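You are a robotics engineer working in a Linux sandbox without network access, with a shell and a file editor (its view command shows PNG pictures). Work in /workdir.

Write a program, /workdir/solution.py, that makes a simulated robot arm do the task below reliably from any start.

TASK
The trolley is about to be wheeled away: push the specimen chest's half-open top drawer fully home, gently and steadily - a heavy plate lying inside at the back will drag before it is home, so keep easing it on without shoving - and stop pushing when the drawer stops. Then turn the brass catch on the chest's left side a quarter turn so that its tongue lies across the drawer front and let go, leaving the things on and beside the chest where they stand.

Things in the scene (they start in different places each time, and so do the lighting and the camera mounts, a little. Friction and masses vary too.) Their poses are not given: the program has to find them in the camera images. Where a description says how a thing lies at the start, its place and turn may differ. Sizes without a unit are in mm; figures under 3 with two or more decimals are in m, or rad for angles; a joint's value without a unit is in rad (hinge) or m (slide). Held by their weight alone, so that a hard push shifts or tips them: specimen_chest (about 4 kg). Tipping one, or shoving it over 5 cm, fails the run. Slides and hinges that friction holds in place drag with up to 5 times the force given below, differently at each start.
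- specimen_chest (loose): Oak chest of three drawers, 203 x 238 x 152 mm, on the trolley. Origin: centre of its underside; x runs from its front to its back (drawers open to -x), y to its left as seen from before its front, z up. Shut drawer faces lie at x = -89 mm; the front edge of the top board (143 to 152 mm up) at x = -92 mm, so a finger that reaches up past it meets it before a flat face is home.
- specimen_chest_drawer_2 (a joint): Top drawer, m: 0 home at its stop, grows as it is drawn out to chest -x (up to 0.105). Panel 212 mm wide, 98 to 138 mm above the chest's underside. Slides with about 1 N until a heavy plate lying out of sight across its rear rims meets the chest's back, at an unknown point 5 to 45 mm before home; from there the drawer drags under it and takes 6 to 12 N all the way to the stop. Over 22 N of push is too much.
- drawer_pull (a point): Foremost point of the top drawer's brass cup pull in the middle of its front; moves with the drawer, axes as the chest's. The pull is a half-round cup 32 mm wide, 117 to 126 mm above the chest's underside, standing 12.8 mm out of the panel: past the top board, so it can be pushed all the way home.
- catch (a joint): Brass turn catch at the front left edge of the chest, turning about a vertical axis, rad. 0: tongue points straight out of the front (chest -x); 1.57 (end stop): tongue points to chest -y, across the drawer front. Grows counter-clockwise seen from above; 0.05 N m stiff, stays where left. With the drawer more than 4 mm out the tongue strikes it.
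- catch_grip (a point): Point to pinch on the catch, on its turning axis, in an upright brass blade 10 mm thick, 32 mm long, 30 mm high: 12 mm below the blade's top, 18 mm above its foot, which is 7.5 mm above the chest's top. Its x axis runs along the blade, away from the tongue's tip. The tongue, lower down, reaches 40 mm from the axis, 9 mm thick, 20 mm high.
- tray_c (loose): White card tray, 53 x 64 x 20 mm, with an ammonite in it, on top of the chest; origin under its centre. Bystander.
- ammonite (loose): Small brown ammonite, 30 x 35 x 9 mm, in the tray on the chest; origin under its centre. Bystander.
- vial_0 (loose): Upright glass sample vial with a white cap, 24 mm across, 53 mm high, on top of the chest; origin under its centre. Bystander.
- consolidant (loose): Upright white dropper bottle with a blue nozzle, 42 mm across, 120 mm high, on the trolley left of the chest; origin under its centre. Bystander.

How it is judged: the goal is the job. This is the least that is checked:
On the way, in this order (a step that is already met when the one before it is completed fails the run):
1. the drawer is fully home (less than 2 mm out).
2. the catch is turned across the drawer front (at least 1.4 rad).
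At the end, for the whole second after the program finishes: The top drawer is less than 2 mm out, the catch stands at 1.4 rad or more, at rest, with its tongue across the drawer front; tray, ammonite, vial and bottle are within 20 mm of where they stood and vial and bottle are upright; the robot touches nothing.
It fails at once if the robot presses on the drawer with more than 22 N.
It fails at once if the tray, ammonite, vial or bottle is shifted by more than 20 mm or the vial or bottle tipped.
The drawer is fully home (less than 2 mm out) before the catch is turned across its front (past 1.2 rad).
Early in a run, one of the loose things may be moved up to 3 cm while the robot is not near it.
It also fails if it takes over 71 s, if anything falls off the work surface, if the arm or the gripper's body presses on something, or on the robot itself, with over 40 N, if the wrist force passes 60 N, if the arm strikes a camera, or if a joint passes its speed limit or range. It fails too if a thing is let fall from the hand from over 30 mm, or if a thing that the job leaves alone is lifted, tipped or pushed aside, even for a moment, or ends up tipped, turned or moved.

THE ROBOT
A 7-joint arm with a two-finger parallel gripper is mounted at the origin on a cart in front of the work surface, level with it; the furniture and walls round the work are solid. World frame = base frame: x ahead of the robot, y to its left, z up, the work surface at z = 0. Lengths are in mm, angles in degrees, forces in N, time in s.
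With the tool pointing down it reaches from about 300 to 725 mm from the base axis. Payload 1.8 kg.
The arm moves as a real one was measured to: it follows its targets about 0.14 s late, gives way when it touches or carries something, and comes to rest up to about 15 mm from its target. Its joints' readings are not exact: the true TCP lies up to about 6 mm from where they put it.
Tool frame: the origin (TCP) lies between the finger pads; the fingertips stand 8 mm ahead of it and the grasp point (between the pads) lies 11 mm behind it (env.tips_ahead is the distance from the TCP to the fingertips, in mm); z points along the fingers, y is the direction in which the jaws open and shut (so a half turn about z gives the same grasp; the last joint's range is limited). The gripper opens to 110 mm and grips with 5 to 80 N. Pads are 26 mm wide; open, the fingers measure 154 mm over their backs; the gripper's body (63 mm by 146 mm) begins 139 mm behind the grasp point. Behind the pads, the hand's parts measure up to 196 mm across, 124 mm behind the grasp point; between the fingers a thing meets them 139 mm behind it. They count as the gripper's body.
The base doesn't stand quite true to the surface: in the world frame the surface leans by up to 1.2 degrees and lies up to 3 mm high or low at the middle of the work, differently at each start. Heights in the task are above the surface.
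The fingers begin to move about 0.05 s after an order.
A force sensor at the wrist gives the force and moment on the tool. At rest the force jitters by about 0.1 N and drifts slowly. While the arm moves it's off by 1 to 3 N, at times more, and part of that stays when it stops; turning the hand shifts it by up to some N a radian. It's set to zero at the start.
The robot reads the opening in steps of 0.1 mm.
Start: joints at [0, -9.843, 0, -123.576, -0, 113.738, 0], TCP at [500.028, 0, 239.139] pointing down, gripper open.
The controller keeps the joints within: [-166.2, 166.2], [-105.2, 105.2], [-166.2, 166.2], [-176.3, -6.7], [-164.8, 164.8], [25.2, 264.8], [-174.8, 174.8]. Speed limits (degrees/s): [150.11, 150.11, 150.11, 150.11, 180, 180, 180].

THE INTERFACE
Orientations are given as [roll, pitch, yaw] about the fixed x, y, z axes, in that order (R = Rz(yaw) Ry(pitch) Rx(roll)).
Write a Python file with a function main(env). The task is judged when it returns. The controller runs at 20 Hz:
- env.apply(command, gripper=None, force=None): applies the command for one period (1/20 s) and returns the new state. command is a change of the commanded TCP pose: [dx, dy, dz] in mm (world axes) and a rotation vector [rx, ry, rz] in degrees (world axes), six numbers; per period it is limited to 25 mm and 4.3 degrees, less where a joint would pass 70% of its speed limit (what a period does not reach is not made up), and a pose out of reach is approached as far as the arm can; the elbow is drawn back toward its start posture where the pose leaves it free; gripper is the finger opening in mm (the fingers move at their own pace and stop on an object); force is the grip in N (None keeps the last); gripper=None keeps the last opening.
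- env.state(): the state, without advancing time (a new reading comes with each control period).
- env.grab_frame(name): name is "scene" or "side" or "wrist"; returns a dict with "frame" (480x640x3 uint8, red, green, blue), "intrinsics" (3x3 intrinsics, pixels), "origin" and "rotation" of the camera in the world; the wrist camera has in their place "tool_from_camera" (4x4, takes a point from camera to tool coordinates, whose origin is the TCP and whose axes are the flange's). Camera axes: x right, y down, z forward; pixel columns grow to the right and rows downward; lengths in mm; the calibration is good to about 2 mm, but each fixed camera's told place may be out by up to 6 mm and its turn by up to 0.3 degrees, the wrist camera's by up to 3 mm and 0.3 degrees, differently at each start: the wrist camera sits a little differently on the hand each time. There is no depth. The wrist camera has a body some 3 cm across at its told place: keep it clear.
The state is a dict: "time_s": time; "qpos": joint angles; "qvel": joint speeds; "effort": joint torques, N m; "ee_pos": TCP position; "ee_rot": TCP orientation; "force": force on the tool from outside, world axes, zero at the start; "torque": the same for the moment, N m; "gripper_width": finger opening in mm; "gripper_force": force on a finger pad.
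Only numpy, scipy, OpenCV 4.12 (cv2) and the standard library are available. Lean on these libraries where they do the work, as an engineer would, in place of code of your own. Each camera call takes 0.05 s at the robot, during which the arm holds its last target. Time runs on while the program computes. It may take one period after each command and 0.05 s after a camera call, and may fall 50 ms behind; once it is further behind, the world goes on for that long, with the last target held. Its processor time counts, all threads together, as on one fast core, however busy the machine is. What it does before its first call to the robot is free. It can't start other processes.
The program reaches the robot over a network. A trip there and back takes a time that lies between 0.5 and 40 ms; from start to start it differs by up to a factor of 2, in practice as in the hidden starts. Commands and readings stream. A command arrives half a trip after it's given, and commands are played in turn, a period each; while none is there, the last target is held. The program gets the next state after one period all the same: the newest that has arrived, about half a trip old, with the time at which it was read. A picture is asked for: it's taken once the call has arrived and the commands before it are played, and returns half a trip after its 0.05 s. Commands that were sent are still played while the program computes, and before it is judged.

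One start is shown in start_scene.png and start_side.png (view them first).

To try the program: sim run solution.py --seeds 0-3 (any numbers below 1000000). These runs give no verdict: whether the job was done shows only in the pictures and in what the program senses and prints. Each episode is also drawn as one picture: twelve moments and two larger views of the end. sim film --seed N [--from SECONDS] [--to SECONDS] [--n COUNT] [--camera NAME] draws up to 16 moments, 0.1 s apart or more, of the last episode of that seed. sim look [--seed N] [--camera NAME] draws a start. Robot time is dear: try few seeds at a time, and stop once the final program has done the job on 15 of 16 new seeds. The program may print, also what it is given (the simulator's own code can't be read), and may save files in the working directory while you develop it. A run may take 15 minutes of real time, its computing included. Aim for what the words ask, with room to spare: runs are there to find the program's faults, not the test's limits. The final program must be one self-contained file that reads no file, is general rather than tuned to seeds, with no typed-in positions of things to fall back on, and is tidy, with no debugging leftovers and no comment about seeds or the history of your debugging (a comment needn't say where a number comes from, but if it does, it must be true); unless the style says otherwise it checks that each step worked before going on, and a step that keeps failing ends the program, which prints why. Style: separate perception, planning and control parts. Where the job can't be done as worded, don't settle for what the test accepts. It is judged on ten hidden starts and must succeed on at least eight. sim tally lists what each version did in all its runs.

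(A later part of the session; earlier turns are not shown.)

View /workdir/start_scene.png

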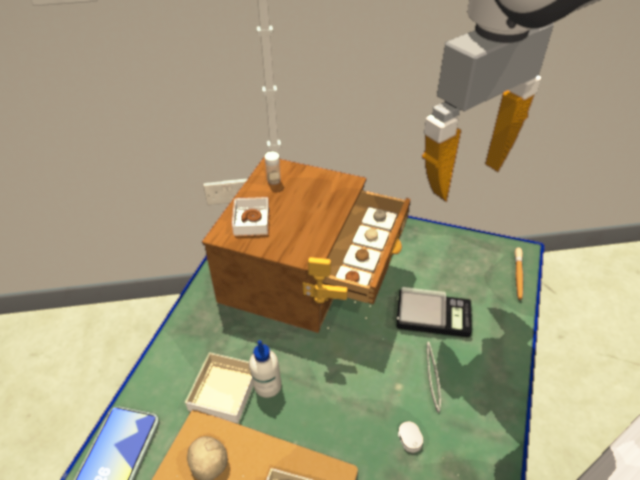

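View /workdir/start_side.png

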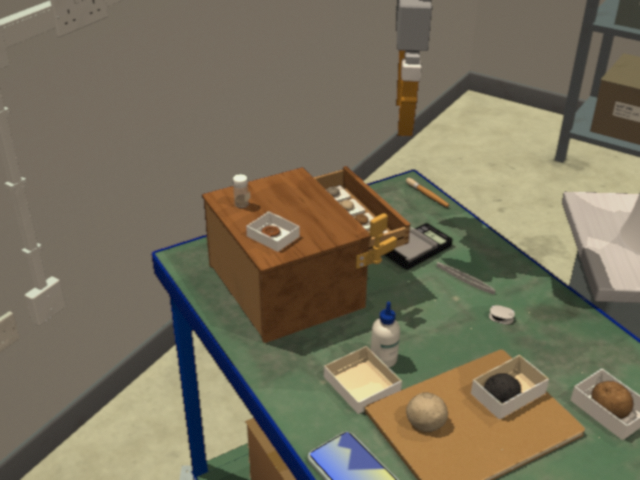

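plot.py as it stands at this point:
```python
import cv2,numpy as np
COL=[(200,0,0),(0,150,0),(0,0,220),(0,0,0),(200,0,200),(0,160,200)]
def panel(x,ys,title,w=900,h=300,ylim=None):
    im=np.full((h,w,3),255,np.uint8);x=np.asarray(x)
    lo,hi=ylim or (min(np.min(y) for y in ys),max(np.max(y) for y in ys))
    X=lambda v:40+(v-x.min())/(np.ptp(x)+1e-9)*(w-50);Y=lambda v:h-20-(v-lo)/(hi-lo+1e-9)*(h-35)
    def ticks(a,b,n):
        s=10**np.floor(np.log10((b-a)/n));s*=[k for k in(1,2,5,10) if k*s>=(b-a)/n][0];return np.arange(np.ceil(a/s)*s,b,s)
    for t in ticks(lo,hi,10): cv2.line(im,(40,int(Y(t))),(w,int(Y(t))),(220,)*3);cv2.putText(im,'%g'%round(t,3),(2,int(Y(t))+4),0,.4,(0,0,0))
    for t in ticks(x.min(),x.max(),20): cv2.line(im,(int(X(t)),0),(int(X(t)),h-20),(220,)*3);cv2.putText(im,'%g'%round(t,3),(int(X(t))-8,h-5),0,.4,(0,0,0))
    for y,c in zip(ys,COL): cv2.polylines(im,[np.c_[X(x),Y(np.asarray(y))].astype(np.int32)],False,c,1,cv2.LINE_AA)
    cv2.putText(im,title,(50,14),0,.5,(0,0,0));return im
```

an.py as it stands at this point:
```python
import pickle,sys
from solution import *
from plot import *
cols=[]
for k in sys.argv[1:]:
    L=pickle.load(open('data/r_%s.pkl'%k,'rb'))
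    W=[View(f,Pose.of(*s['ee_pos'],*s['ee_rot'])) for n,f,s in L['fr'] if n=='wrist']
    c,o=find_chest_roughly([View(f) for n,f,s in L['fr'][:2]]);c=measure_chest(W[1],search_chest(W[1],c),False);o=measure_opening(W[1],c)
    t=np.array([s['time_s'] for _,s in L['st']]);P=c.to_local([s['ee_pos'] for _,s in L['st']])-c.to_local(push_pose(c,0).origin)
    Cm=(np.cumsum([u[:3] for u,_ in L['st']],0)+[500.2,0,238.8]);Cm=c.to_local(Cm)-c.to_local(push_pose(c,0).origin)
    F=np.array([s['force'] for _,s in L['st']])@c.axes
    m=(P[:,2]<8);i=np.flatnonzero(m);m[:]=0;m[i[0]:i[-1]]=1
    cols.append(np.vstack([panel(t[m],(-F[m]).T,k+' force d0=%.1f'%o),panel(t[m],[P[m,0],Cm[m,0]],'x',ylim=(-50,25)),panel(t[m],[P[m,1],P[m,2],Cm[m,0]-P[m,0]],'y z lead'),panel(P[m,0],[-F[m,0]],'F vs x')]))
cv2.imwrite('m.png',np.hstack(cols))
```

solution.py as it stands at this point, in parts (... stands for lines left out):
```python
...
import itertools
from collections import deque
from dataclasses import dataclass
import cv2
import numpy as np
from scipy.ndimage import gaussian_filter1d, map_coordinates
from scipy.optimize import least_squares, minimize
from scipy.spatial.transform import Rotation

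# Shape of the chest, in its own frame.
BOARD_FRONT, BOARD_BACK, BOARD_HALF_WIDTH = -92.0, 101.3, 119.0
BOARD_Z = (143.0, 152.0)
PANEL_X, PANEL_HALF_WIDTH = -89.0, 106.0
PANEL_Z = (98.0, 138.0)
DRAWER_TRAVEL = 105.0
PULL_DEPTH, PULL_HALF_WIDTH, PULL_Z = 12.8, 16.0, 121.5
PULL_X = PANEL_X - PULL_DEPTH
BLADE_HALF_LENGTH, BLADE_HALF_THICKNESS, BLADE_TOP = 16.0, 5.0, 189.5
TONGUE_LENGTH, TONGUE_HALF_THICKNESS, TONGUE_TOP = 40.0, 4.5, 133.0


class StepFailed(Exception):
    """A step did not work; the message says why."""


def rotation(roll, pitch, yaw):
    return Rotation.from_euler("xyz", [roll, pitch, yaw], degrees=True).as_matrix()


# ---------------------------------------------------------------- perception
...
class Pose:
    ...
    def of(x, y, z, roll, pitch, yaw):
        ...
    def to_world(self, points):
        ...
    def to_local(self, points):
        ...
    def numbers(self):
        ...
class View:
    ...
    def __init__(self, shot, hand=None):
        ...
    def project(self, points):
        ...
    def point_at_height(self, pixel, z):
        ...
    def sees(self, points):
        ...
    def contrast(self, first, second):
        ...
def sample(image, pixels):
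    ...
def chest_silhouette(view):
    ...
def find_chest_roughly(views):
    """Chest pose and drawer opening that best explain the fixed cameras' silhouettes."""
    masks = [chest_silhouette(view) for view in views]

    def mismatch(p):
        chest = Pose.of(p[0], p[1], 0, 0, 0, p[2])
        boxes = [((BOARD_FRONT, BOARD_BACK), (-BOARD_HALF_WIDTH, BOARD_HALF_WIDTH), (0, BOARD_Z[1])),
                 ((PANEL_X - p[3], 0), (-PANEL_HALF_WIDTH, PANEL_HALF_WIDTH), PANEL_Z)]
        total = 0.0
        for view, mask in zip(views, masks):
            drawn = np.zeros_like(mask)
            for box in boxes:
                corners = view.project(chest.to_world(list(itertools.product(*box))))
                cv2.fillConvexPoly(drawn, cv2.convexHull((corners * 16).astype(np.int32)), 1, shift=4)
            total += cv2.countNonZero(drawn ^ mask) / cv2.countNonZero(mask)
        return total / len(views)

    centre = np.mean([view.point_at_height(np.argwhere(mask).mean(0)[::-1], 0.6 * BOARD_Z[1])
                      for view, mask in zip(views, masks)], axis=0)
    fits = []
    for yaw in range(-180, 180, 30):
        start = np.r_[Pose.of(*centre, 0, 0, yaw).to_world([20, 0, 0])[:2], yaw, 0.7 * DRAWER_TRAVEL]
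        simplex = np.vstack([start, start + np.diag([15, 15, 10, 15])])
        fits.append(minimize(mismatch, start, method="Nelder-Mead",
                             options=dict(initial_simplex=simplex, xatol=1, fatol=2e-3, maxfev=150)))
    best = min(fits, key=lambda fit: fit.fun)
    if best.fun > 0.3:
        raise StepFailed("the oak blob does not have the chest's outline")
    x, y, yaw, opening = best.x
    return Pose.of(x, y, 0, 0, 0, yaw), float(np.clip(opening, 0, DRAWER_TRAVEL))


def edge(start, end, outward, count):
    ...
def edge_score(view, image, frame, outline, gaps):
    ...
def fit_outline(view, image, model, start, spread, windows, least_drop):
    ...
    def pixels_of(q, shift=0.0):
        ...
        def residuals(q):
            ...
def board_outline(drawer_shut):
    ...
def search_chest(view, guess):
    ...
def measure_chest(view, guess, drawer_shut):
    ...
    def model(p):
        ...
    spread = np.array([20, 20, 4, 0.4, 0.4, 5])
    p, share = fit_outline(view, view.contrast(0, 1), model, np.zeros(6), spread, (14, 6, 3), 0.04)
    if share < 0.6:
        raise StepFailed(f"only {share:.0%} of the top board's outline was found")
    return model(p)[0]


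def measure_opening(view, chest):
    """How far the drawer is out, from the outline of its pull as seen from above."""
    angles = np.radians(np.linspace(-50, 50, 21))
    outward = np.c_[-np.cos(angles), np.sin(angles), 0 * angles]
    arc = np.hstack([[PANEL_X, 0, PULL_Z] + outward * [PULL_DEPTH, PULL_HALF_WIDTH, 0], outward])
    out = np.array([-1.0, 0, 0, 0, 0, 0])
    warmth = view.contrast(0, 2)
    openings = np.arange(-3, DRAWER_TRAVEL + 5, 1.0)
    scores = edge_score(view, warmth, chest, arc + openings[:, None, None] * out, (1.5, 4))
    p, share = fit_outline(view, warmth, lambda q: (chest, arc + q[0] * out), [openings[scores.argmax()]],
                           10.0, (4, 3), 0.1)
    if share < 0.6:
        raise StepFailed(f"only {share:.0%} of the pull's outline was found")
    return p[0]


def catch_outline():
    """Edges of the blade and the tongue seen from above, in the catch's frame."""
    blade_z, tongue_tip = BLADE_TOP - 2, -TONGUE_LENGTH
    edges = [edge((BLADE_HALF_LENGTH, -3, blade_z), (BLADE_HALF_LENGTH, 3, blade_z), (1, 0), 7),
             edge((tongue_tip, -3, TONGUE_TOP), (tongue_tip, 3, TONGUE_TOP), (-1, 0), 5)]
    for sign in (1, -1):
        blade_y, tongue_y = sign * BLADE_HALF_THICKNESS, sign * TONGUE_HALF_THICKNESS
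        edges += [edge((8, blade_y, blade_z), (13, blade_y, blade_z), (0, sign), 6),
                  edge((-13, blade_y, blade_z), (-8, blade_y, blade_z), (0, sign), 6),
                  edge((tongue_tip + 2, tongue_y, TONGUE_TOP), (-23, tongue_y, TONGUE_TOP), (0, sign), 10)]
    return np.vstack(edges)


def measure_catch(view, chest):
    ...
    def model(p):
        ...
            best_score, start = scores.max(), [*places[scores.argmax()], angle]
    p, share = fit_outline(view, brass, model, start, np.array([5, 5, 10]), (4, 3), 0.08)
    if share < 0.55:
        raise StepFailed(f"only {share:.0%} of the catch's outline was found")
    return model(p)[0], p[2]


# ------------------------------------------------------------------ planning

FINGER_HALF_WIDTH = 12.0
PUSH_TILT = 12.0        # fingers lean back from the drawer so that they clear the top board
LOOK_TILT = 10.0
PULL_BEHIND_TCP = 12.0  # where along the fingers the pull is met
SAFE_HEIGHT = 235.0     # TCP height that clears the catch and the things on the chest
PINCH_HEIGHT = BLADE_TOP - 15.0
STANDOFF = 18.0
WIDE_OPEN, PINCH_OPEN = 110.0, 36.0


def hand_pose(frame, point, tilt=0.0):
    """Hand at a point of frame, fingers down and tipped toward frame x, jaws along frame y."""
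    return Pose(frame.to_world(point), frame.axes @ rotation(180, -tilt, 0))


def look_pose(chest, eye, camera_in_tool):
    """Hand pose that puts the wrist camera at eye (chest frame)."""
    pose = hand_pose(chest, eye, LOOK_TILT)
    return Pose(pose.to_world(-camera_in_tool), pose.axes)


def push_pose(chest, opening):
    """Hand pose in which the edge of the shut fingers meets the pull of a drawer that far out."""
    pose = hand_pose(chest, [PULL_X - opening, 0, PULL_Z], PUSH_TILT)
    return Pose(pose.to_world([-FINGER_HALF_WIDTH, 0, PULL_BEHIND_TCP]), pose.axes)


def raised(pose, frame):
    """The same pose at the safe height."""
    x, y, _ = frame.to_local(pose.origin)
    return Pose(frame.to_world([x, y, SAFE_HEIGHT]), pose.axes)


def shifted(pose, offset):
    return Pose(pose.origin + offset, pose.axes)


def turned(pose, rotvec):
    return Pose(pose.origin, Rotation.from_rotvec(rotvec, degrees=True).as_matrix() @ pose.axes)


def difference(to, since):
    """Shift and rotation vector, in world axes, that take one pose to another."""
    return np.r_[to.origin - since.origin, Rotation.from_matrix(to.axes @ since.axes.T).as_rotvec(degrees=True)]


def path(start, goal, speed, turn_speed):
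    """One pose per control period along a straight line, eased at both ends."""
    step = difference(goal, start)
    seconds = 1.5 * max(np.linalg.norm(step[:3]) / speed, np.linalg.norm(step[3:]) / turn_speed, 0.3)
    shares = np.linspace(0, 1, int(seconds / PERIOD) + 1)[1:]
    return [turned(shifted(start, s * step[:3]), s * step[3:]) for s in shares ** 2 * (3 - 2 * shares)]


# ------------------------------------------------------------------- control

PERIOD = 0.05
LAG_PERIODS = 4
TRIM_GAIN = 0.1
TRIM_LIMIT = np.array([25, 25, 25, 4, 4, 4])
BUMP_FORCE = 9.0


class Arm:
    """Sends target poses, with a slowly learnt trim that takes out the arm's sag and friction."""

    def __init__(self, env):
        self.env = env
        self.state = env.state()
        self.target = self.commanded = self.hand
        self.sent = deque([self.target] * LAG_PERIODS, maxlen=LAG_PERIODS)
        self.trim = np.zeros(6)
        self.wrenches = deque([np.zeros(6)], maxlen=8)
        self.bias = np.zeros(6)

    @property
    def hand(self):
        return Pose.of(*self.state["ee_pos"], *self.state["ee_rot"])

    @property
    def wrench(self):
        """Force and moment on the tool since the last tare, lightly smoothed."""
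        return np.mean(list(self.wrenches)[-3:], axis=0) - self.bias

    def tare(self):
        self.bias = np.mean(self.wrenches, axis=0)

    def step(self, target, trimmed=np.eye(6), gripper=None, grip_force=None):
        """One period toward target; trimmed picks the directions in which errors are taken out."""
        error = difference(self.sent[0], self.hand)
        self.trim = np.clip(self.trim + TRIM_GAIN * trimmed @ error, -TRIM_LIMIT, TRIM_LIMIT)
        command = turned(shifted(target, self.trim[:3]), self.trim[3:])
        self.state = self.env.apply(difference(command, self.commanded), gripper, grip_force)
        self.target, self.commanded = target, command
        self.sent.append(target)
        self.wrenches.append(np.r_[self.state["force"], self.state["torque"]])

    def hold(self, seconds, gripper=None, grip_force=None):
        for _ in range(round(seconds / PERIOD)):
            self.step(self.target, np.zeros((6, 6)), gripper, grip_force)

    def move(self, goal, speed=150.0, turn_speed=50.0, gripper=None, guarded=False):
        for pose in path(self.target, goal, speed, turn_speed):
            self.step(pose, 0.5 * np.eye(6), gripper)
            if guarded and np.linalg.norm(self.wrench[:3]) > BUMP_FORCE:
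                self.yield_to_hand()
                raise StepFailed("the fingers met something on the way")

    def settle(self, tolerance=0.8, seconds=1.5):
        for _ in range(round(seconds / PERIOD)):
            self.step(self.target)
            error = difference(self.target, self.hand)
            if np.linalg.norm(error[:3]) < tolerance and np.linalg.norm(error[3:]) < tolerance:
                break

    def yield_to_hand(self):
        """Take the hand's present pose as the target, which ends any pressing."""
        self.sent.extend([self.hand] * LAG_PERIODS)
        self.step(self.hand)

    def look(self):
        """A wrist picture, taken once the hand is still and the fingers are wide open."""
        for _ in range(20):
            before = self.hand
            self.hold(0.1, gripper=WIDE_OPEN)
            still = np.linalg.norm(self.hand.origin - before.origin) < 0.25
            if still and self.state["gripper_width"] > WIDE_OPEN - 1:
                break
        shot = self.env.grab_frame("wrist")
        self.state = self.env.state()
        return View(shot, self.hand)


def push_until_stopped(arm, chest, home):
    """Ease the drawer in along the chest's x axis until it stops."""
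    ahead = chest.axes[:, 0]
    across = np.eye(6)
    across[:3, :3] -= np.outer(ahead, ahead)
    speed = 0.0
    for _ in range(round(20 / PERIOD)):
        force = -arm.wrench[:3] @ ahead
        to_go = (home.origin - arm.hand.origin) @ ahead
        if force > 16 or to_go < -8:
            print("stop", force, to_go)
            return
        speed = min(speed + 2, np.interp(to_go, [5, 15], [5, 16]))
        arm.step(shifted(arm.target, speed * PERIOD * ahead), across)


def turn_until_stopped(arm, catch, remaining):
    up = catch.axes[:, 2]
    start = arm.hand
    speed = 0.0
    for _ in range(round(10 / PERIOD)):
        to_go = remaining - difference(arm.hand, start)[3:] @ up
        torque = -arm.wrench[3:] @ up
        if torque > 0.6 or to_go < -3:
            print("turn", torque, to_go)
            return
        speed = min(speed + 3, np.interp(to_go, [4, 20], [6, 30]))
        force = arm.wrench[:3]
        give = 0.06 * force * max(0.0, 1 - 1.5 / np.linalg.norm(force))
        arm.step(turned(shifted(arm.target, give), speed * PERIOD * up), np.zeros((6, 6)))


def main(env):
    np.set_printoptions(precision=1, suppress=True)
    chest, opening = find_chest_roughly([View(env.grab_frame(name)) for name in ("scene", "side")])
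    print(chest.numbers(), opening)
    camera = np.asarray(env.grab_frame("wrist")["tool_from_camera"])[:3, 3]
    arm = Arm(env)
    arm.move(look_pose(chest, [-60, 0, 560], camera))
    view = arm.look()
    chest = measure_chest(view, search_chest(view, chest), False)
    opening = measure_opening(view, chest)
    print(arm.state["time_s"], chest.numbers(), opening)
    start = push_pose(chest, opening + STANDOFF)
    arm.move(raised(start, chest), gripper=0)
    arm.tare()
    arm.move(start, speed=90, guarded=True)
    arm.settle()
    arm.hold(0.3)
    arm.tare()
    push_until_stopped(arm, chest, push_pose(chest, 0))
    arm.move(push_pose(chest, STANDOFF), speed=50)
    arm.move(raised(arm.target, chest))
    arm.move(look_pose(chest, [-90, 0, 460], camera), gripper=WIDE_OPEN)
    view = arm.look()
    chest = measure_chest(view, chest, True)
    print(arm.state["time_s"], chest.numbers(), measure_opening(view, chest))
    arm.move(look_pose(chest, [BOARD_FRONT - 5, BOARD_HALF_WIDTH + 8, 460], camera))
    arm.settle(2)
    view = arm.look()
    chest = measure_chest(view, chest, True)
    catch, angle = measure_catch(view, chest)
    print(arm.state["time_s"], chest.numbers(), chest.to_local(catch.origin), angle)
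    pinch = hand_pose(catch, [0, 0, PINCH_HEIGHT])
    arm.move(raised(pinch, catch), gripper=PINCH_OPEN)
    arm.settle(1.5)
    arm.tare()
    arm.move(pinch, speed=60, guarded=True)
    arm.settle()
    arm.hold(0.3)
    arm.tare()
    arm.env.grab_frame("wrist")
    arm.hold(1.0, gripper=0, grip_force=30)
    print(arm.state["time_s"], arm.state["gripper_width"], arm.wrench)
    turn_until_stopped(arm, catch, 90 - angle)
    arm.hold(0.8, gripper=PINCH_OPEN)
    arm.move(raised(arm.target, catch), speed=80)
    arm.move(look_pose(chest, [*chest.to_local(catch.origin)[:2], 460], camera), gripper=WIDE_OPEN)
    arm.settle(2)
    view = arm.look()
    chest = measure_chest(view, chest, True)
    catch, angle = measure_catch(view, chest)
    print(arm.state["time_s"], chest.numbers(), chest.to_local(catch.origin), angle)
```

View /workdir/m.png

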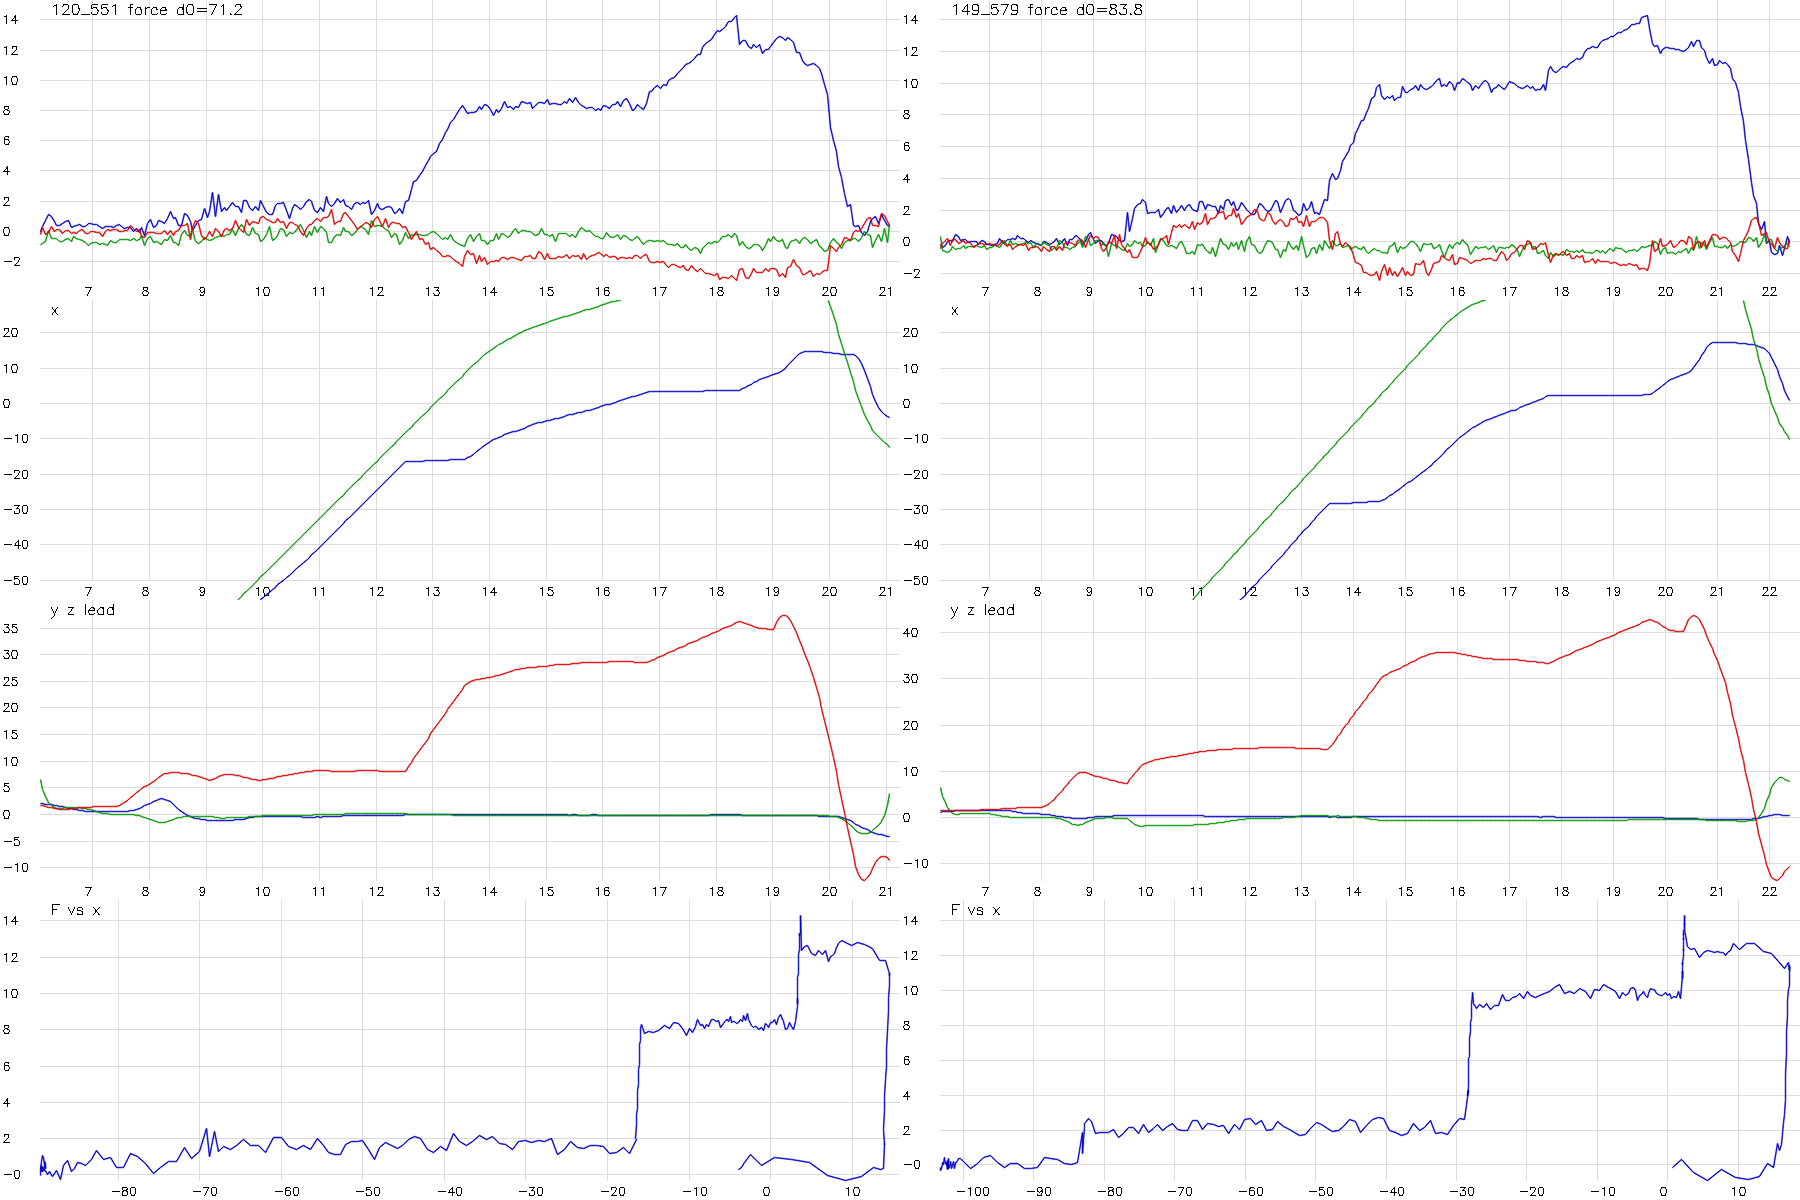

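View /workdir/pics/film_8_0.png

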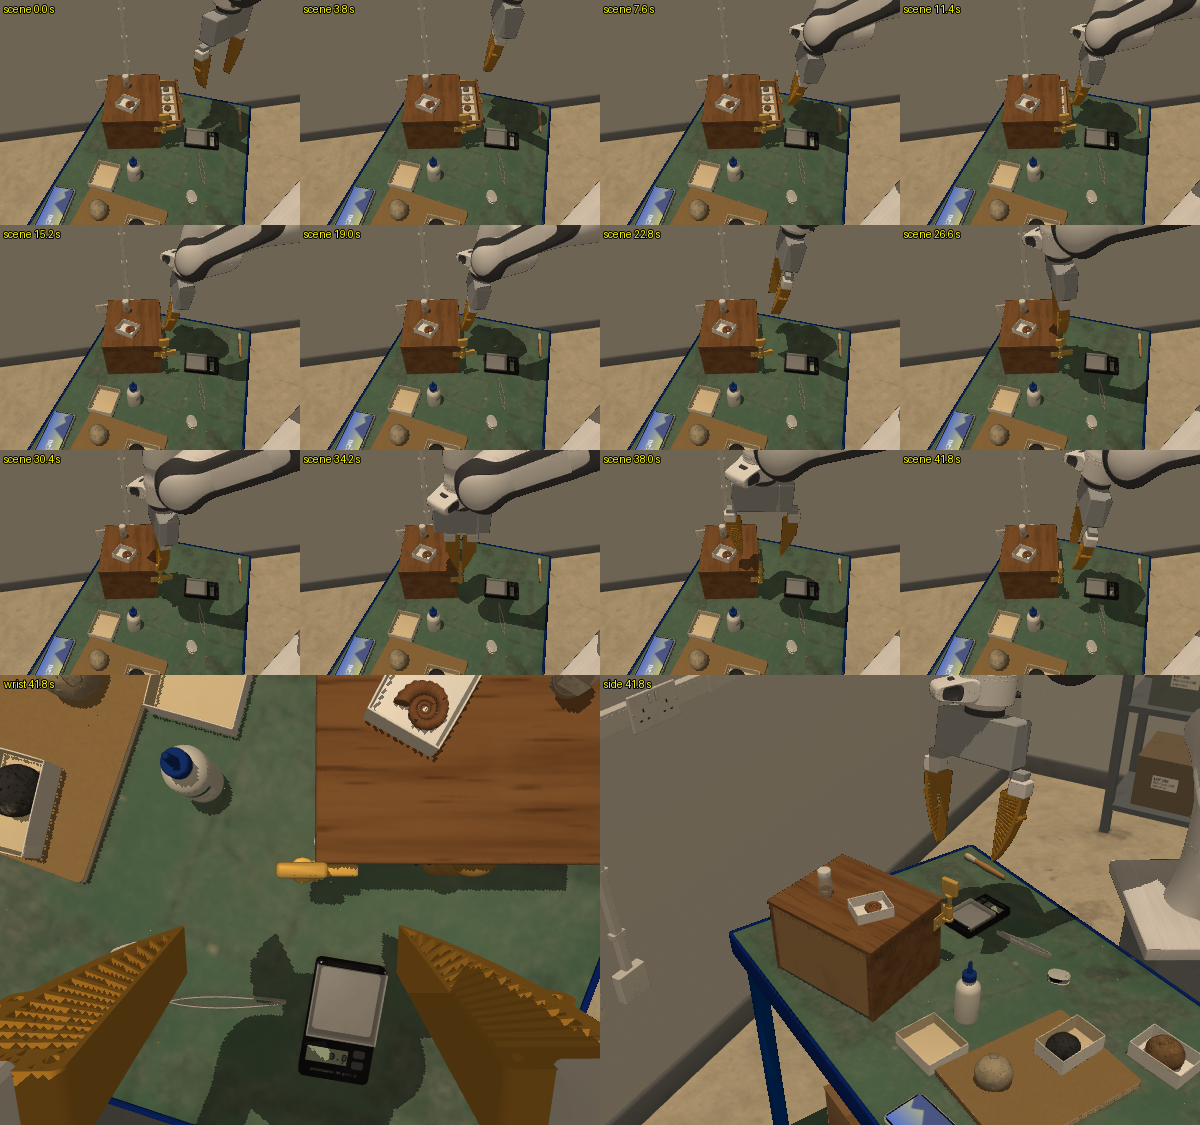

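```bash
cd /workdir; cat > an2.py <<'E'
import pickle,sys
from solution import *
from plot import *
cols=[]
for k in sys.argv[1:]:
    L=pickle.load(open('data/r_%s.pkl'%k,'rb'))
    S=[s for _,s in L['st']];t=np.array([s['time_s'] for s in S]);w=np.array([s['gripper_width'] for s in S])
    i=np.flatnonzero((w>5)&(w<12)&(t>15)&(np.array([s['ee_pos'][2] for s in S])<190));m=slice(i[0]-40,i[-1]+30)
    g=lambda n:np.array([s[n] for s in S])[m]
    yaw=np.degrees(np.unwrap(np.radians(g('ee_rot')[:,2])))
    cols.append(np.vstack([panel(t[m],g('force').T,k+' force'),panel(t[m],[g('torque')[:,2]],'Tz'),panel(t[m],[yaw-yaw[30],w[m]],'yaw, width'),panel(t[m],(g('ee_pos')-g('ee_pos')[30]).T,'pos',ylim=(-8,8))]))
cv2.imwrite('m.png',np.hstack(cols))
E
python3 an2.py 120_551; cp m.png m1.png; python3 - <<'E'
import pickle,cv2,numpy as np
L=pickle.load(open('data/r_120_551.pkl','rb'));I=[f['frame'][...,::-1] for n,f,s in L['fr'] if n=='wrist'][1:]
z=cv2.resize(I[1][180:300,240:400],None,fx=4,fy=4,interpolation=cv2.INTER_CUBIC)
cv2.imwrite('m.png',np.vstack([np.hstack(I[:3]),np.hstack(I[3:5]+[z])]))
E
```

View /workdir/m1.png

View /workdir/m.png

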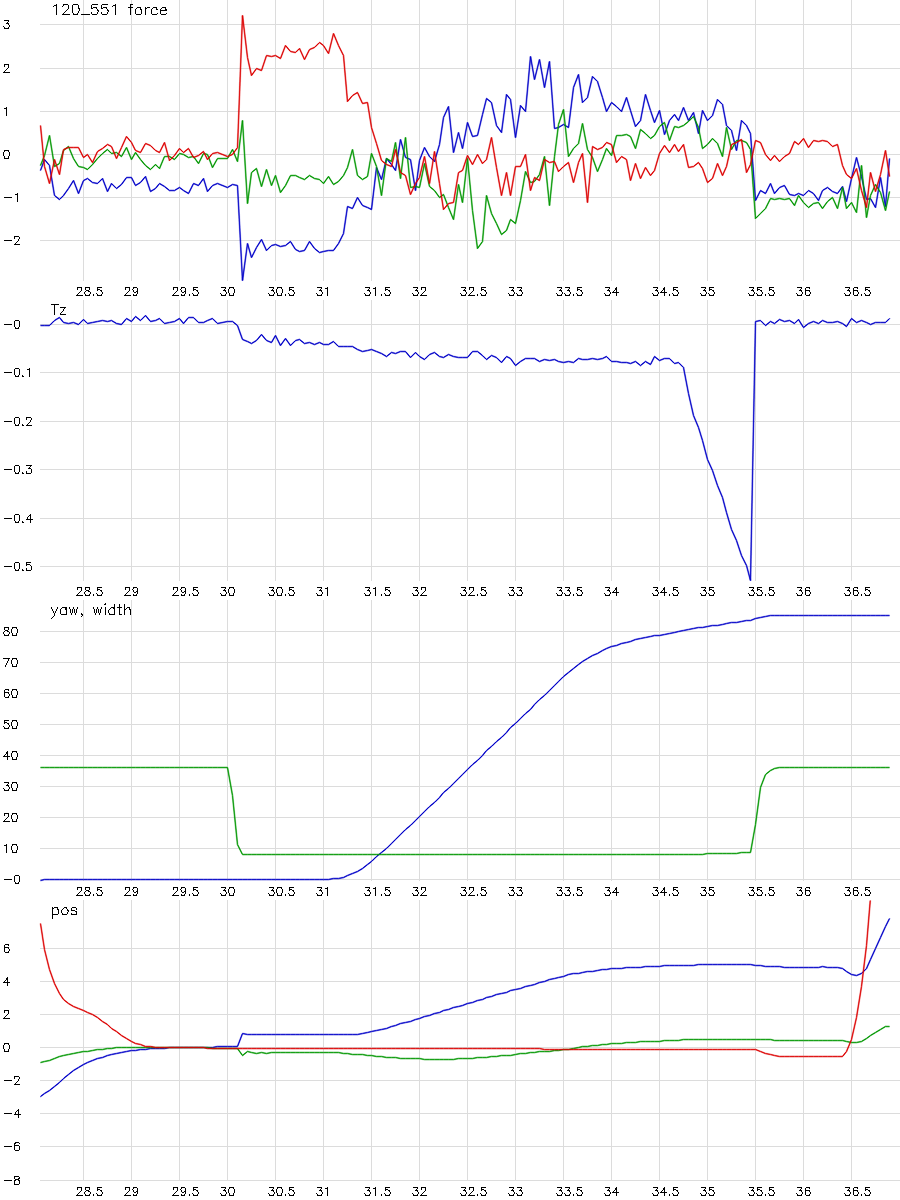

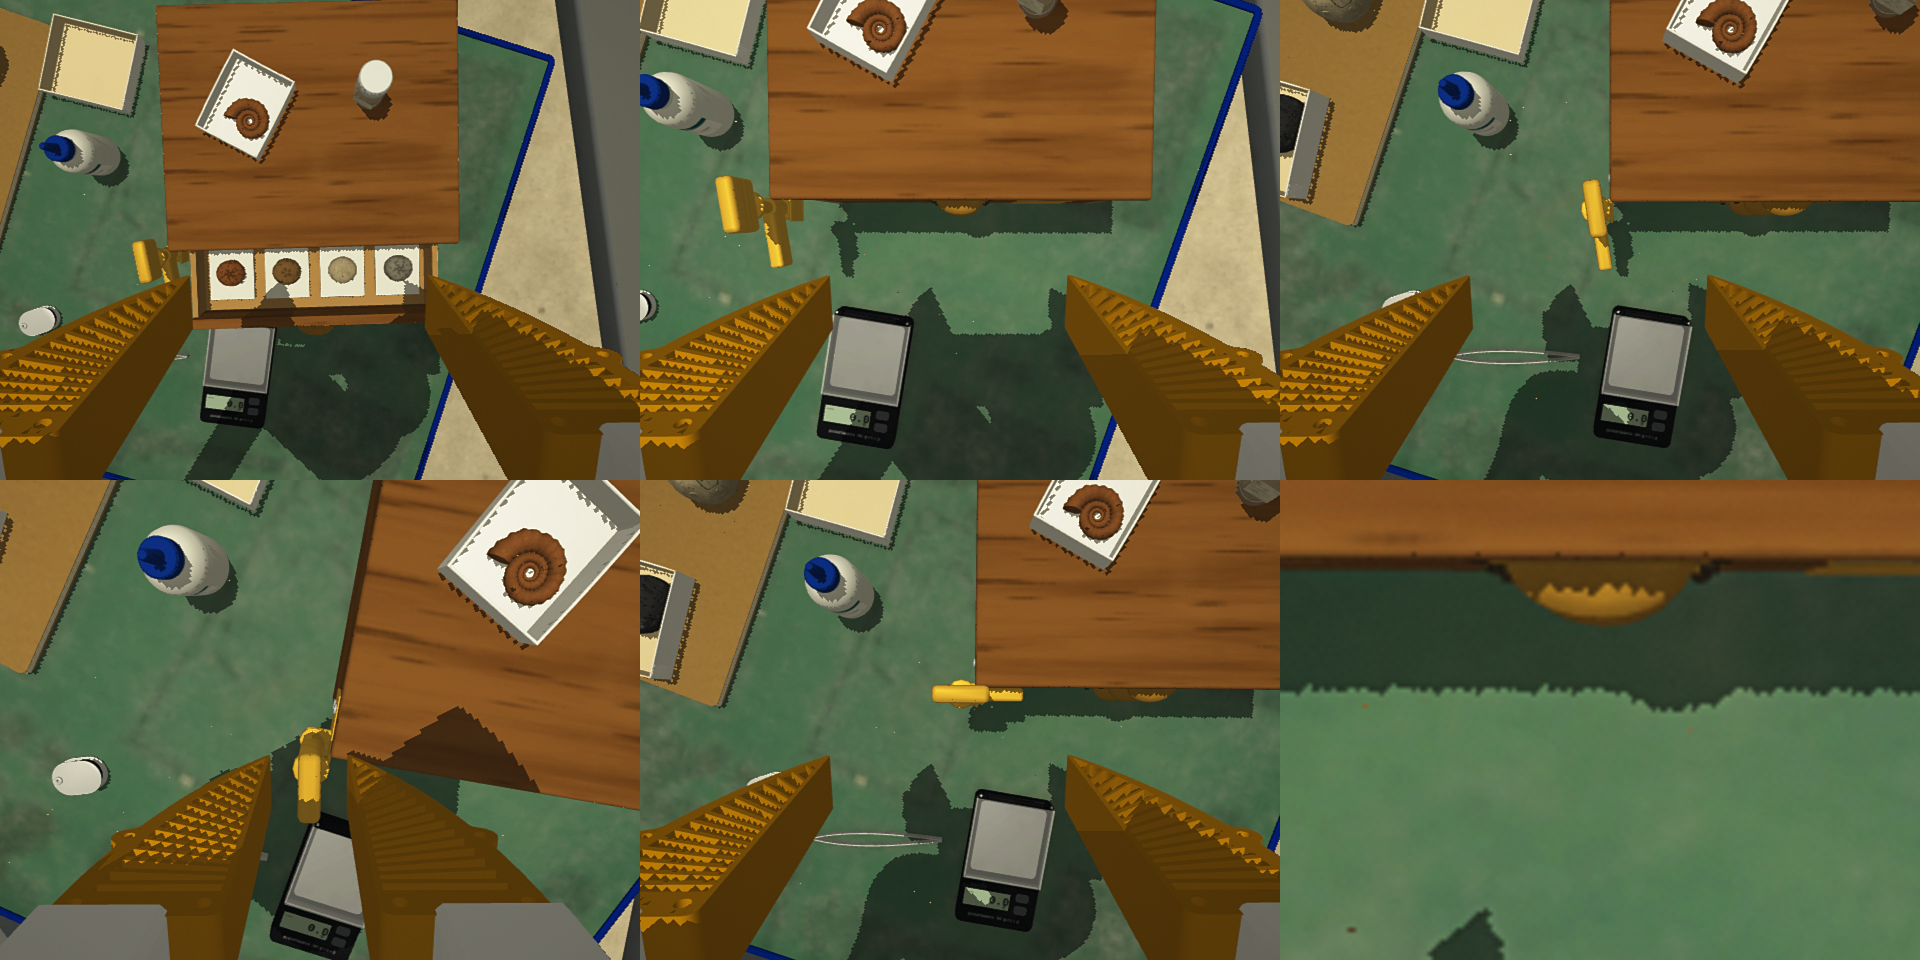

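```bash
cd /workdir; python3 - <<'E'
s=open('solution.py').read()
s=s.replace("if best.fun > 0.3:","if best.fun > 0.5:")
a=s.index("def measure_opening");b=s.index("def catch_outline")
s=s[:a]+'''def pull_outline(opening, sideways=0.0):
    """Front arc of the pull seen from above, in the chest's frame."""
    angles = np.radians(np.linspace(-50, 50, 21))
    outward = np.c_[-np.cos(angles), np.sin(angles), np.zeros_like(angles)]
    return np.hstack([[PANEL_X - opening, sideways, PULL_Z] + outward * [PULL_DEPTH, PULL_HALF_WIDTH, 0], outward])


def measure_pull(view, chest, opening=None):
    """How far the pull is out and to the left; searched for along its travel unless opening is known."""
    warmth = view.contrast(0, 2)
    if opening is None:
        openings = np.arange(-3, DRAWER_TRAVEL + 5, 1.0)
        scores = edge_score(view, warmth, chest, np.array([pull_outline(d) for d in openings]), (1.5, 4))
        opening, windows = openings[scores.argmax()], (4, 3)
    else:
        windows = (10, 4, 3)
    p, share = fit_outline(view, warmth, lambda q: (chest, pull_outline(*q)), [opening, 0], 5.0, windows, 0.1)
    if share < 0.65:
        raise StepFailed(f"only {share:.0%} of the pull's outline was found")
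    return p


'''+s[b:]
s=s[:s.index("# ------------------------------------------------------------------ planning")]
s=s.replace("DRAWER_TRAVEL = 105.0\n","DRAWER_TRAVEL = 105.0\n").replace("\n\nclass StepFailed","\nPERIOD = 0.05\n\n\nclass StepFailed")
s+='''# ------------------------------------------------------------------ planning

FINGER_HALF_WIDTH = 10.0
PULL_BEHIND_TCP = 12.0  # where along the fingers the pull is met
TILT = 12.0             # the hand leans back so that the fingers clear the top board and the camera looks down
STANDOFF = 18.0         # gap between fingers and pull before and after the push
SAFE_HEIGHT = 235.0     # TCP height that clears the catch and the things on the chest
HOVER_HEIGHT = 180.0    # TCP height that clears the drawer and the top board
PINCH_HEIGHT = BLADE_TOP - 15.0
WIDE_OPEN, PINCH_OPEN, SHUT = 110.0, 36.0, 0.0
SURVEY_EYE = np.array([-55.0, 0.0, 575.0])  # the whole top board and the pull are in view from here
CATCH_EYE = np.array([BOARD_FRONT - 3, BOARD_HALF_WIDTH + 8, 460.0])


def hand_pose(frame, point, tilt=0.0):
    """Hand at a point of frame, fingers down and tipped toward frame x, jaws along frame y."""
    return Pose(frame.to_world(point), frame.axes @ rotation(180, -tilt, 0))


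def look_pose(chest, eye, camera_in_tool):
    """Hand pose that puts the wrist camera at eye (chest frame)."""
    pose = hand_pose(chest, eye, TILT)
    return Pose(pose.to_world(-camera_in_tool), pose.axes)


def push_pose(chest, opening):
    """Hand pose in which the edge of the shut fingers meets the pull of a drawer that far out."""
    pose = hand_pose(chest, [PULL_X - opening, 0, PULL_Z], TILT)
    return Pose(pose.to_world([-FINGER_HALF_WIDTH, 0, PULL_BEHIND_TCP]), pose.axes)


def at_height(pose, frame, height):
    """The same pose, moved along frame z to that height."""
    x, y, _ = frame.to_local(pose.origin)
    return Pose(frame.to_world([x, y, height]), pose.axes)


def displaced(pose, step):
    """The pose after a shift and a rotation vector, both in world axes."""
    return Pose(pose.origin + step[:3], Rotation.from_rotvec(step[3:], degrees=True).as_matrix() @ pose.axes)


def difference(to, since):
    """Shift and rotation vector, in world axes, that take one pose to another."""
    return np.r_[to.origin - since.origin, Rotation.from_matrix(to.axes @ since.axes.T).as_rotvec(degrees=True)]


def path(start, goal, speed, turn_speed=60.0):
    """One pose per control period along a straight line, eased at both ends."""
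    step = difference(goal, start)
    seconds = 1.5 * max(np.linalg.norm(step[:3]) / speed, np.linalg.norm(step[3:]) / turn_speed, 0.25)
    shares = np.linspace(0, 1, int(seconds / PERIOD) + 1)[1:]
    return [displaced(start, share * step) for share in shares ** 2 * (3 - 2 * shares)]


# ------------------------------------------------------------------- control

LAG_PERIODS = 4
TRIM_GAIN = 0.1
TRIM_LIMIT = np.array([25, 25, 25, 4, 4, 4])
ALL_AXES, NO_AXES = np.eye(6), np.zeros((6, 6))
BUMP_FORCE = 6.0
DRAG_FORCE = 5.0        # sliding with more than this means that the plate is dragging
HOME_FORCE = 13.5       # a little more than the plate can resist
MOST_FORCE = 18.0
HOME_ZONE = 6.0         # how far the drawer's stop may lie from where the camera puts it
GRIP_FORCE = 30.0
END_STOP_TORQUE = 0.4   # N m, more than the catch's friction


class Arm:
    """Sends target poses, with a slowly learnt trim that takes out the arm's sag and friction."""

    def __init__(self, env):
        self.env = env
        self.camera_in_tool = np.asarray(env.grab_frame("wrist")["tool_from_camera"])[:3, 3]
        self.state = env.state()
        self.target = self.commanded = self.hand
        self.sent = deque([self.target] * LAG_PERIODS, maxlen=LAG_PERIODS)
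        self.trim = np.zeros(6)
        self.wrenches = deque([np.zeros(6)], maxlen=6)
        self.bias = np.zeros(6)

    @property
    def hand(self):
        return Pose.of(*self.state["ee_pos"], *self.state["ee_rot"])

    @property
    def wrench(self):
        """Force and moment on the tool since the last tare, lightly smoothed."""
        return np.mean(list(self.wrenches)[-3:], axis=0) - self.bias

    def tare(self):
        self.bias = np.mean(self.wrenches, axis=0)

    def step(self, target, trimmed=NO_AXES, gripper=None):
        """One period toward target; trimmed projects onto the directions in which errors are taken out."""
        error = difference(self.sent[0], self.hand)
        self.trim = np.clip(self.trim + TRIM_GAIN * trimmed @ error, -TRIM_LIMIT, TRIM_LIMIT)
        command = displaced(target, self.trim)
        self.state = self.env.apply(difference(command, self.commanded), gripper, GRIP_FORCE)
        self.target, self.commanded = target, command
        self.sent.append(target)
        self.wrenches.append(np.r_[self.state["force"], self.state["torque"]])

    def hold(self, seconds, gripper=None):
        for _ in range(round(seconds / PERIOD)):
            self.step(self.target, gripper=gripper)

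    def move(self, goal, speed=150.0, gripper=None):
        for pose in path(self.target, goal, speed):
            self.step(pose, gripper=gripper)
        self.hold(LAG_PERIODS * PERIOD)

    def settle(self, tolerance, seconds=1.5):
        for _ in range(round(seconds / PERIOD)):
            error = difference(self.target, self.hand)
            if max(np.linalg.norm(error[:3]), np.linalg.norm(error[3:])) < tolerance:
                return
            self.step(self.target, ALL_AXES)

    def ease_off(self, goal, free_trim):
        """Leave a contact for goal, going back to the trim that held before the arm was loaded."""
        self.target, self.trim = displaced(self.commanded, -free_trim), free_trim
        self.move(goal)

    def lower(self, goal):
        """Go carefully to goal; if the fingers meet something, go back."""
        start, free_trim = self.target, self.trim
        self.tare()
        for pose in path(start, goal, 60.0) + [goal] * 12:
            self.step(pose, ALL_AXES)
            if np.linalg.norm(self.wrench[:3]) > BUMP_FORCE:
                self.ease_off(start, free_trim)
                raise StepFailed("the fingers met something on the way down")
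        self.hold(0.2)
        self.tare()

    def look(self):
        """A wrist picture, taken once the hand is still."""
        for _ in range(15):
            before = self.hand
            self.hold(0.1)
            if np.linalg.norm(self.hand.origin - before.origin) < 0.2:
                break
        shot = self.env.grab_frame("wrist")
        self.state = self.env.state()
        return View(shot, self.hand)


def push_until_stopped(arm, ahead, home):
    """Advance steadily along ahead until the drawer stands at its stop; returns the force then.

    The arm is springy, so the hand stalls twice: at the plate, until the push has built up, and at
    the stop. The chest slides with little more force than the plate, so the stop is told by where
    the hand stalls and by what it was sliding against before, and not by force alone.
    """
    across = ALL_AXES.copy()
    across[:3, :3] -= np.outer(ahead, ahead)
    track = deque(maxlen=5)
    sliding_forces = deque([0.0], maxlen=9)
    speed = 0.0
    for _ in range(round(25 / PERIOD)):
        force = -arm.wrench[:3] @ ahead
        to_go = (home - arm.hand.origin) @ ahead
        track.append((arm.state["time_s"], to_go))
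        pace = (track[0][1] - to_go) / max(track[-1][0] - track[0][0], PERIOD)
        if pace > 2.5:
            sliding_forces.append(force)
        dragged = np.median(sliding_forces) > DRAG_FORCE
        if pace < 1.2 and to_go < HOME_ZONE and (dragged or to_go < -1 or force > HOME_FORCE):
            break
        if force > MOST_FORCE or to_go < -HOME_ZONE:
            break
        speed = min(speed + 2, np.interp(to_go, [5, 16], [5, 16]))
        arm.step(displaced(arm.target, np.r_[speed * PERIOD * ahead, 0, 0, 0]), across)
    print("DBG push", to_go, np.median(sliding_forces), pace)
    return force


def turn_until_stopped(arm, up, remaining):
    """Turn the hand about up until the catch resists, giving way to side forces; returns the torque then."""
    start = arm.hand
    speed = 0.0
    for _ in range(round(10 / PERIOD)):
        to_go = remaining - difference(arm.hand, start)[3:] @ up
        force, torque = arm.wrench[:3], -arm.wrench[3:] @ up
        if torque > END_STOP_TORQUE or to_go < -6:
            break
        speed = min(speed + 3, np.interp(to_go, [3, 20], [6, 30]))
        give = 0.06 * (force - np.clip(force, -1.5, 1.5))
        arm.step(displaced(arm.target, np.r_[give, speed * PERIOD * up]))
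    print("DBG turn", to_go)
    return torque


# ------------------------------------------------------------------- the job

ATTEMPTS = 3
SHUT_TOLERANCE = 1.2
TURNED_ANGLE = 85.0


class Job:
    """The two steps, each looked at before and after it is done."""

    def __init__(self, env):
        self.chest = find_chest_roughly([View(env.grab_frame(name)) for name in ("scene", "side")])
        self.arm = Arm(env)

    def view_from(self, eye):
        """Rise clear of the chest, then take a wrist picture from eye (chest frame)."""
        arm = self.arm
        if self.chest.to_local(arm.target.origin)[2] < SAFE_HEIGHT - 10:
            arm.move(at_height(arm.target, self.chest, SAFE_HEIGHT))
        arm.move(look_pose(self.chest, eye, arm.camera_in_tool), gripper=WIDE_OPEN)
        arm.settle(3.0)
        return arm.look()

    def survey(self):
        """Measure the chest from above; returns how far the drawer is out."""
        for _ in range(ATTEMPTS):
            view = self.view_from(SURVEY_EYE)
            self.chest = measure_chest(view, search_chest(view, self.chest), drawer_shut=False)
            if np.linalg.norm(self.chest.to_local(view.camera.origin) - SURVEY_EYE) < 20:
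                print("DBG survey", np.round(self.chest.numbers(), 1), self.arm.state["time_s"])
                return measure_pull(view, self.chest)[0]
        raise StepFailed("the chest does not stay where it was seen")

    def push_drawer(self, opening):
        arm = self.arm
        arm.move(at_height(push_pose(self.chest, opening + STANDOFF), self.chest, SAFE_HEIGHT), gripper=SHUT)
        arm.move(at_height(arm.target, self.chest, HOVER_HEIGHT))
        arm.settle(2.0)
        seen, sideways = measure_pull(arm.look(), self.chest, opening)
        print("DBG hover", seen - opening, sideways)
        if np.hypot(seen - opening, sideways) > 5:
            raise StepFailed("the pull is no longer where it was seen")
        chest = Pose(self.chest.to_world([opening - seen, sideways, 0]), self.chest.axes)
        arm.lower(push_pose(chest, opening + STANDOFF))
        free_trim = arm.trim
        force = push_until_stopped(arm, chest.axes[:, 0], push_pose(chest, 0).origin)
        arm.ease_off(displaced(arm.hand, np.r_[-STANDOFF * chest.axes[:, 0], 0, 0, 0]), free_trim)
        print(f"pushed until the drawer stopped, with {force:.1f} N at the end")

    def drawer_is_home(self):
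        ...

    def find_catch(self):
        view = self.view_from(CATCH_EYE)
        self.chest = measure_chest(view, self.chest, drawer_shut=True)
        return measure_catch(view, self.chest)

    def turn_catch(self, catch, angle):
        arm = self.arm
        arm.move(hand_pose(catch, [0, 0, SAFE_HEIGHT]), gripper=PINCH_OPEN)
        arm.settle(1.5)
        arm.lower(hand_pose(catch, [0, 0, PINCH_HEIGHT]))
        arm.hold(0.6, gripper=SHUT)
        width = arm.state["gripper_width"]
        if abs(width - 2 * BLADE_HALF_THICKNESS) > 5:
            arm.hold(0.5, gripper=PINCH_OPEN)
            raise StepFailed(f"the fingers shut to {width:.1f} mm, which is not the blade")
        torque = turn_until_stopped(arm, catch.axes[:, 2], 90 - angle)
        arm.hold(0.5, gripper=PINCH_OPEN)
        print(f"turned until the catch stopped, with {torque:.2f} N m at the end")

    def shut_drawer(self):
        """Look, and push if need be; True once the drawer is seen to be home."""
        opening = self.survey()
        print(f"the drawer is {opening:.1f} mm out")
        if opening < SHUT_TOLERANCE:
            return True
        self.push_drawer(opening)
        return False

    def lock_drawer(self):
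        """Look, and turn if need be; True once the catch is seen to lie across the drawer."""
        catch, angle = self.find_catch()
        print(f"the catch stands at {angle:.1f} degrees")
        print("DBG catch", np.round(self.chest.numbers(), 1), np.round(self.chest.to_local(catch.origin), 1))
        if angle > TURNED_ANGLE:
            return True
        self.turn_catch(catch, angle)
        return False


def repeat_until_done(step, name):
    """Run a look-then-act step until its look finds the work done."""
    reason = "it was tried without effect"
    for _ in range(ATTEMPTS + 1):
        try:
            if step():
                return
        except StepFailed as failure:
            reason = failure
            print(f"{name}: {failure}")
    raise StepFailed(f"{name} keeps failing: {reason}")


def main(env):
    try:
        job = Job(env)
        repeat_until_done(job.shut_drawer, "shutting the drawer")
        repeat_until_done(job.lock_drawer, "turning the catch")
        print("done: the drawer is home and the catch lies across it")
    except StepFailed as failure:
        print(f"giving up: {failure}")
'''
s=s.replace('''    def drawer_is_home(self):
        ...

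''','')
s=s.replace('''    x, y, yaw, opening = best.x
    return Pose.of(x, y, 0, 0, 0, yaw), float(np.clip(opening, 0, DRAWER_TRAVEL))''','''    return Pose.of(best.x[0], best.x[1], 0, 0, 0, best.x[2])''').replace("Chest pose and drawer opening that best explain the fixed cameras' silhouettes.","The chest pose that, with some drawer opening, best explains the fixed cameras' silhouettes.")
open('solution.py','w').write(s)
s=open('an.py').read()
s=s.replace("c,o=find","c=find").replace("measure_opening(W[1],c)","measure_pull(W[1],c)[0]")
open('an.py','w').write(s)
E
cat solution.py wrap.txt > dev.py; sim run dev.py --seeds 1-4
```

```text
seed 1: ran (60.68 s, 0.71 s of it while the program computed)
  peaks (forces smoothed over 0.04 s; joint_speed as a share of its limit): {'wrist_N': 10.96, 'joint_speed': 0.42}
  printed:
    DBG survey [ 6.707e+02  1.251e+02 -2.700e+00  2.000e-01  1.100e+00  7.900e+00] 3.1333
    the drawer is 83.9 mm out
    DBG hover 0.27610799997950153 0.8307572333636796
    DBG push 1.611701589521516 9.663166231873486 1.1403553851628285
    pushed until the drawer stopped, with 9.7 N at the end
    DBG survey [ 6.705e+02  1.251e+02 -2.600e+00  2.000e-01  1.200e+00  8.000e+00] 24.0167
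    the drawer is 2.6 mm out
    DBG hover 0.41932323749615064 0.8828719898582392
    DBG push -0.021835586349071144 9.472048639588182 0.9017193215863807
    pushed until the drawer stopped, with 9.8 N at the end
    DBG survey [ 6.705e+02  1.250e+02 -2.700e+00  2.000e-01  1.200e+00  7.900e+00] 42.0333
    the drawer is 0.2 mm out
    the catch stands at 8.2 degrees
    DBG catch [ 6.696e+02  1.258e+02 -2.600e+00  2.000e-01  1.200e+00  7.900e+00] [-97.  127.5  -0. ]
    DBG turn -2.7711213523198097
    turned until the catch stopped, with 0.43 N m at the end
    the catch stands at 90.4 degrees
    DBG catch [ 6.696e+02  1.261e+02 -2.500e+00  2.000e-01  1.200e+00  7.800e+00] [-96.8 127.1   0. ]
    done: the drawer is home and the catch lies across it
    log 149_579
seed 2: ran (43.78 s, 0.56 s of it while the program computed)
  peaks (forces smoothed over 0.04 s; joint_speed as a share of its limit): {'wrist_N': 9.05, 'joint_speed': 0.33}
  printed:
    DBG survey [ 6.762e+02  2.350e+02 -2.500e+00  1.000e-01 -2.000e-01  5.620e+01] 3.825
    the drawer is 87.6 mm out
    DBG hover 0.35531010087753145 0.45861212339795554
    DBG push -1.1230571506249265 8.43492933546585 0.6735529918356433
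    pushed until the drawer stopped, with 8.7 N at the end
    DBG survey [ 6.762e+02  2.352e+02 -2.700e+00  1.000e-01 -3.000e-01  5.620e+01] 25.2
    the drawer is 0.2 mm out
    the catch stands at 0.8 degrees
    DBG catch [ 6.750e+02  2.345e+02 -2.600e+00  1.000e-01 -3.000e-01  5.630e+01] [-96.9 127.5   0. ]
    DBG turn -2.821255310142689
    turned until the catch stopped, with 0.43 N m at the end
    the catch stands at 90.5 degrees
    DBG catch [ 6.750e+02  2.344e+02 -2.600e+00  1.000e-01 -3.000e-01  5.620e+01] [-96.8 127.1  -0. ]
    done: the drawer is home and the catch lies across it
    log 113_549
seed 3: ran (43.0 s, 0.57 s of it while the program computed)
  peaks (forces smoothed over 0.04 s; joint_speed as a share of its limit): {'wrist_N': 12.32, 'joint_speed': 0.36}
  printed:
    DBG survey [683.9 175.5  -1.6  -0.8  -1.   44.7] 3.4333
    the drawer is 65.4 mm out
    DBG hover -0.2872494808096917 0.38594678118888887
    DBG push 1.006170609882189 11.056092360306758 0.9996168427263343
    pushed until the drawer stopped, with 12.3 N at the end
    DBG survey [683.9 175.4  -2.   -0.8  -0.9  44.7] 24.0417
    the drawer is 0.4 mm out
    the catch stands at 6.4 degrees
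    DBG catch [683.  175.7  -2.   -0.8  -0.9  44.8] [-96.9 126.7   0. ]
    DBG turn -2.4231141122202473
    turned until the catch stopped, with 0.41 N m at the end
    the catch stands at 90.0 degrees
    DBG catch [683.5 175.2  -1.9  -0.8  -0.9  44.7] [-96.7 127.1   0. ]
    done: the drawer is home and the catch lies across it
    log 110_567
seed 4: ran (42.37 s, 0.54 s of it while the program computed)
  peaks (forces smoothed over 0.04 s; joint_speed as a share of its limit): {'wrist_N': 8.86, 'joint_speed': 0.41}
  printed:
    DBG survey [ 6.754e+02  1.665e+02 -1.500e+00 -1.000e-01  4.000e-01  1.370e+01] 3.3167
    the drawer is 87.7 mm out
    DBG hover -0.07021079735490332 0.8886108250879263
    DBG push 1.7978969721609601 8.500301609208877 0.5691700674377451
    pushed until the drawer stopped, with 8.9 N at the end
    DBG survey [ 6.752e+02  1.664e+02 -1.400e+00 -1.000e-01  6.000e-01  1.370e+01] 24.0833
    the drawer is 0.3 mm out
    the catch stands at 11.8 degrees
    DBG catch [ 6.746e+02  1.672e+02 -1.400e+00 -1.000e-01  6.000e-01  1.380e+01] [-96.7 127.4  -0. ]
    DBG turn -2.755340065503887
    turned until the catch stopped, with 0.42 N m at the end
    the catch stands at 89.8 degrees
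    DBG catch [ 6.746e+02  1.673e+02 -1.400e+00 -1.000e-01  6.000e-01  1.370e+01] [-96.7 126.9  -0. ]
    done: the drawer is home and the catch lies across it
    log 141_585
seed 1 drawn, picture: /workdir/pics/film_12_1.png
seed 2 drawn, picture: /workdir/pics/film_12_2.png
seed 3 drawn, picture: /workdir/pics/film_12_3.png
seed 4 drawn, picture: /workdir/pics/film_12_4.png
4 run
```

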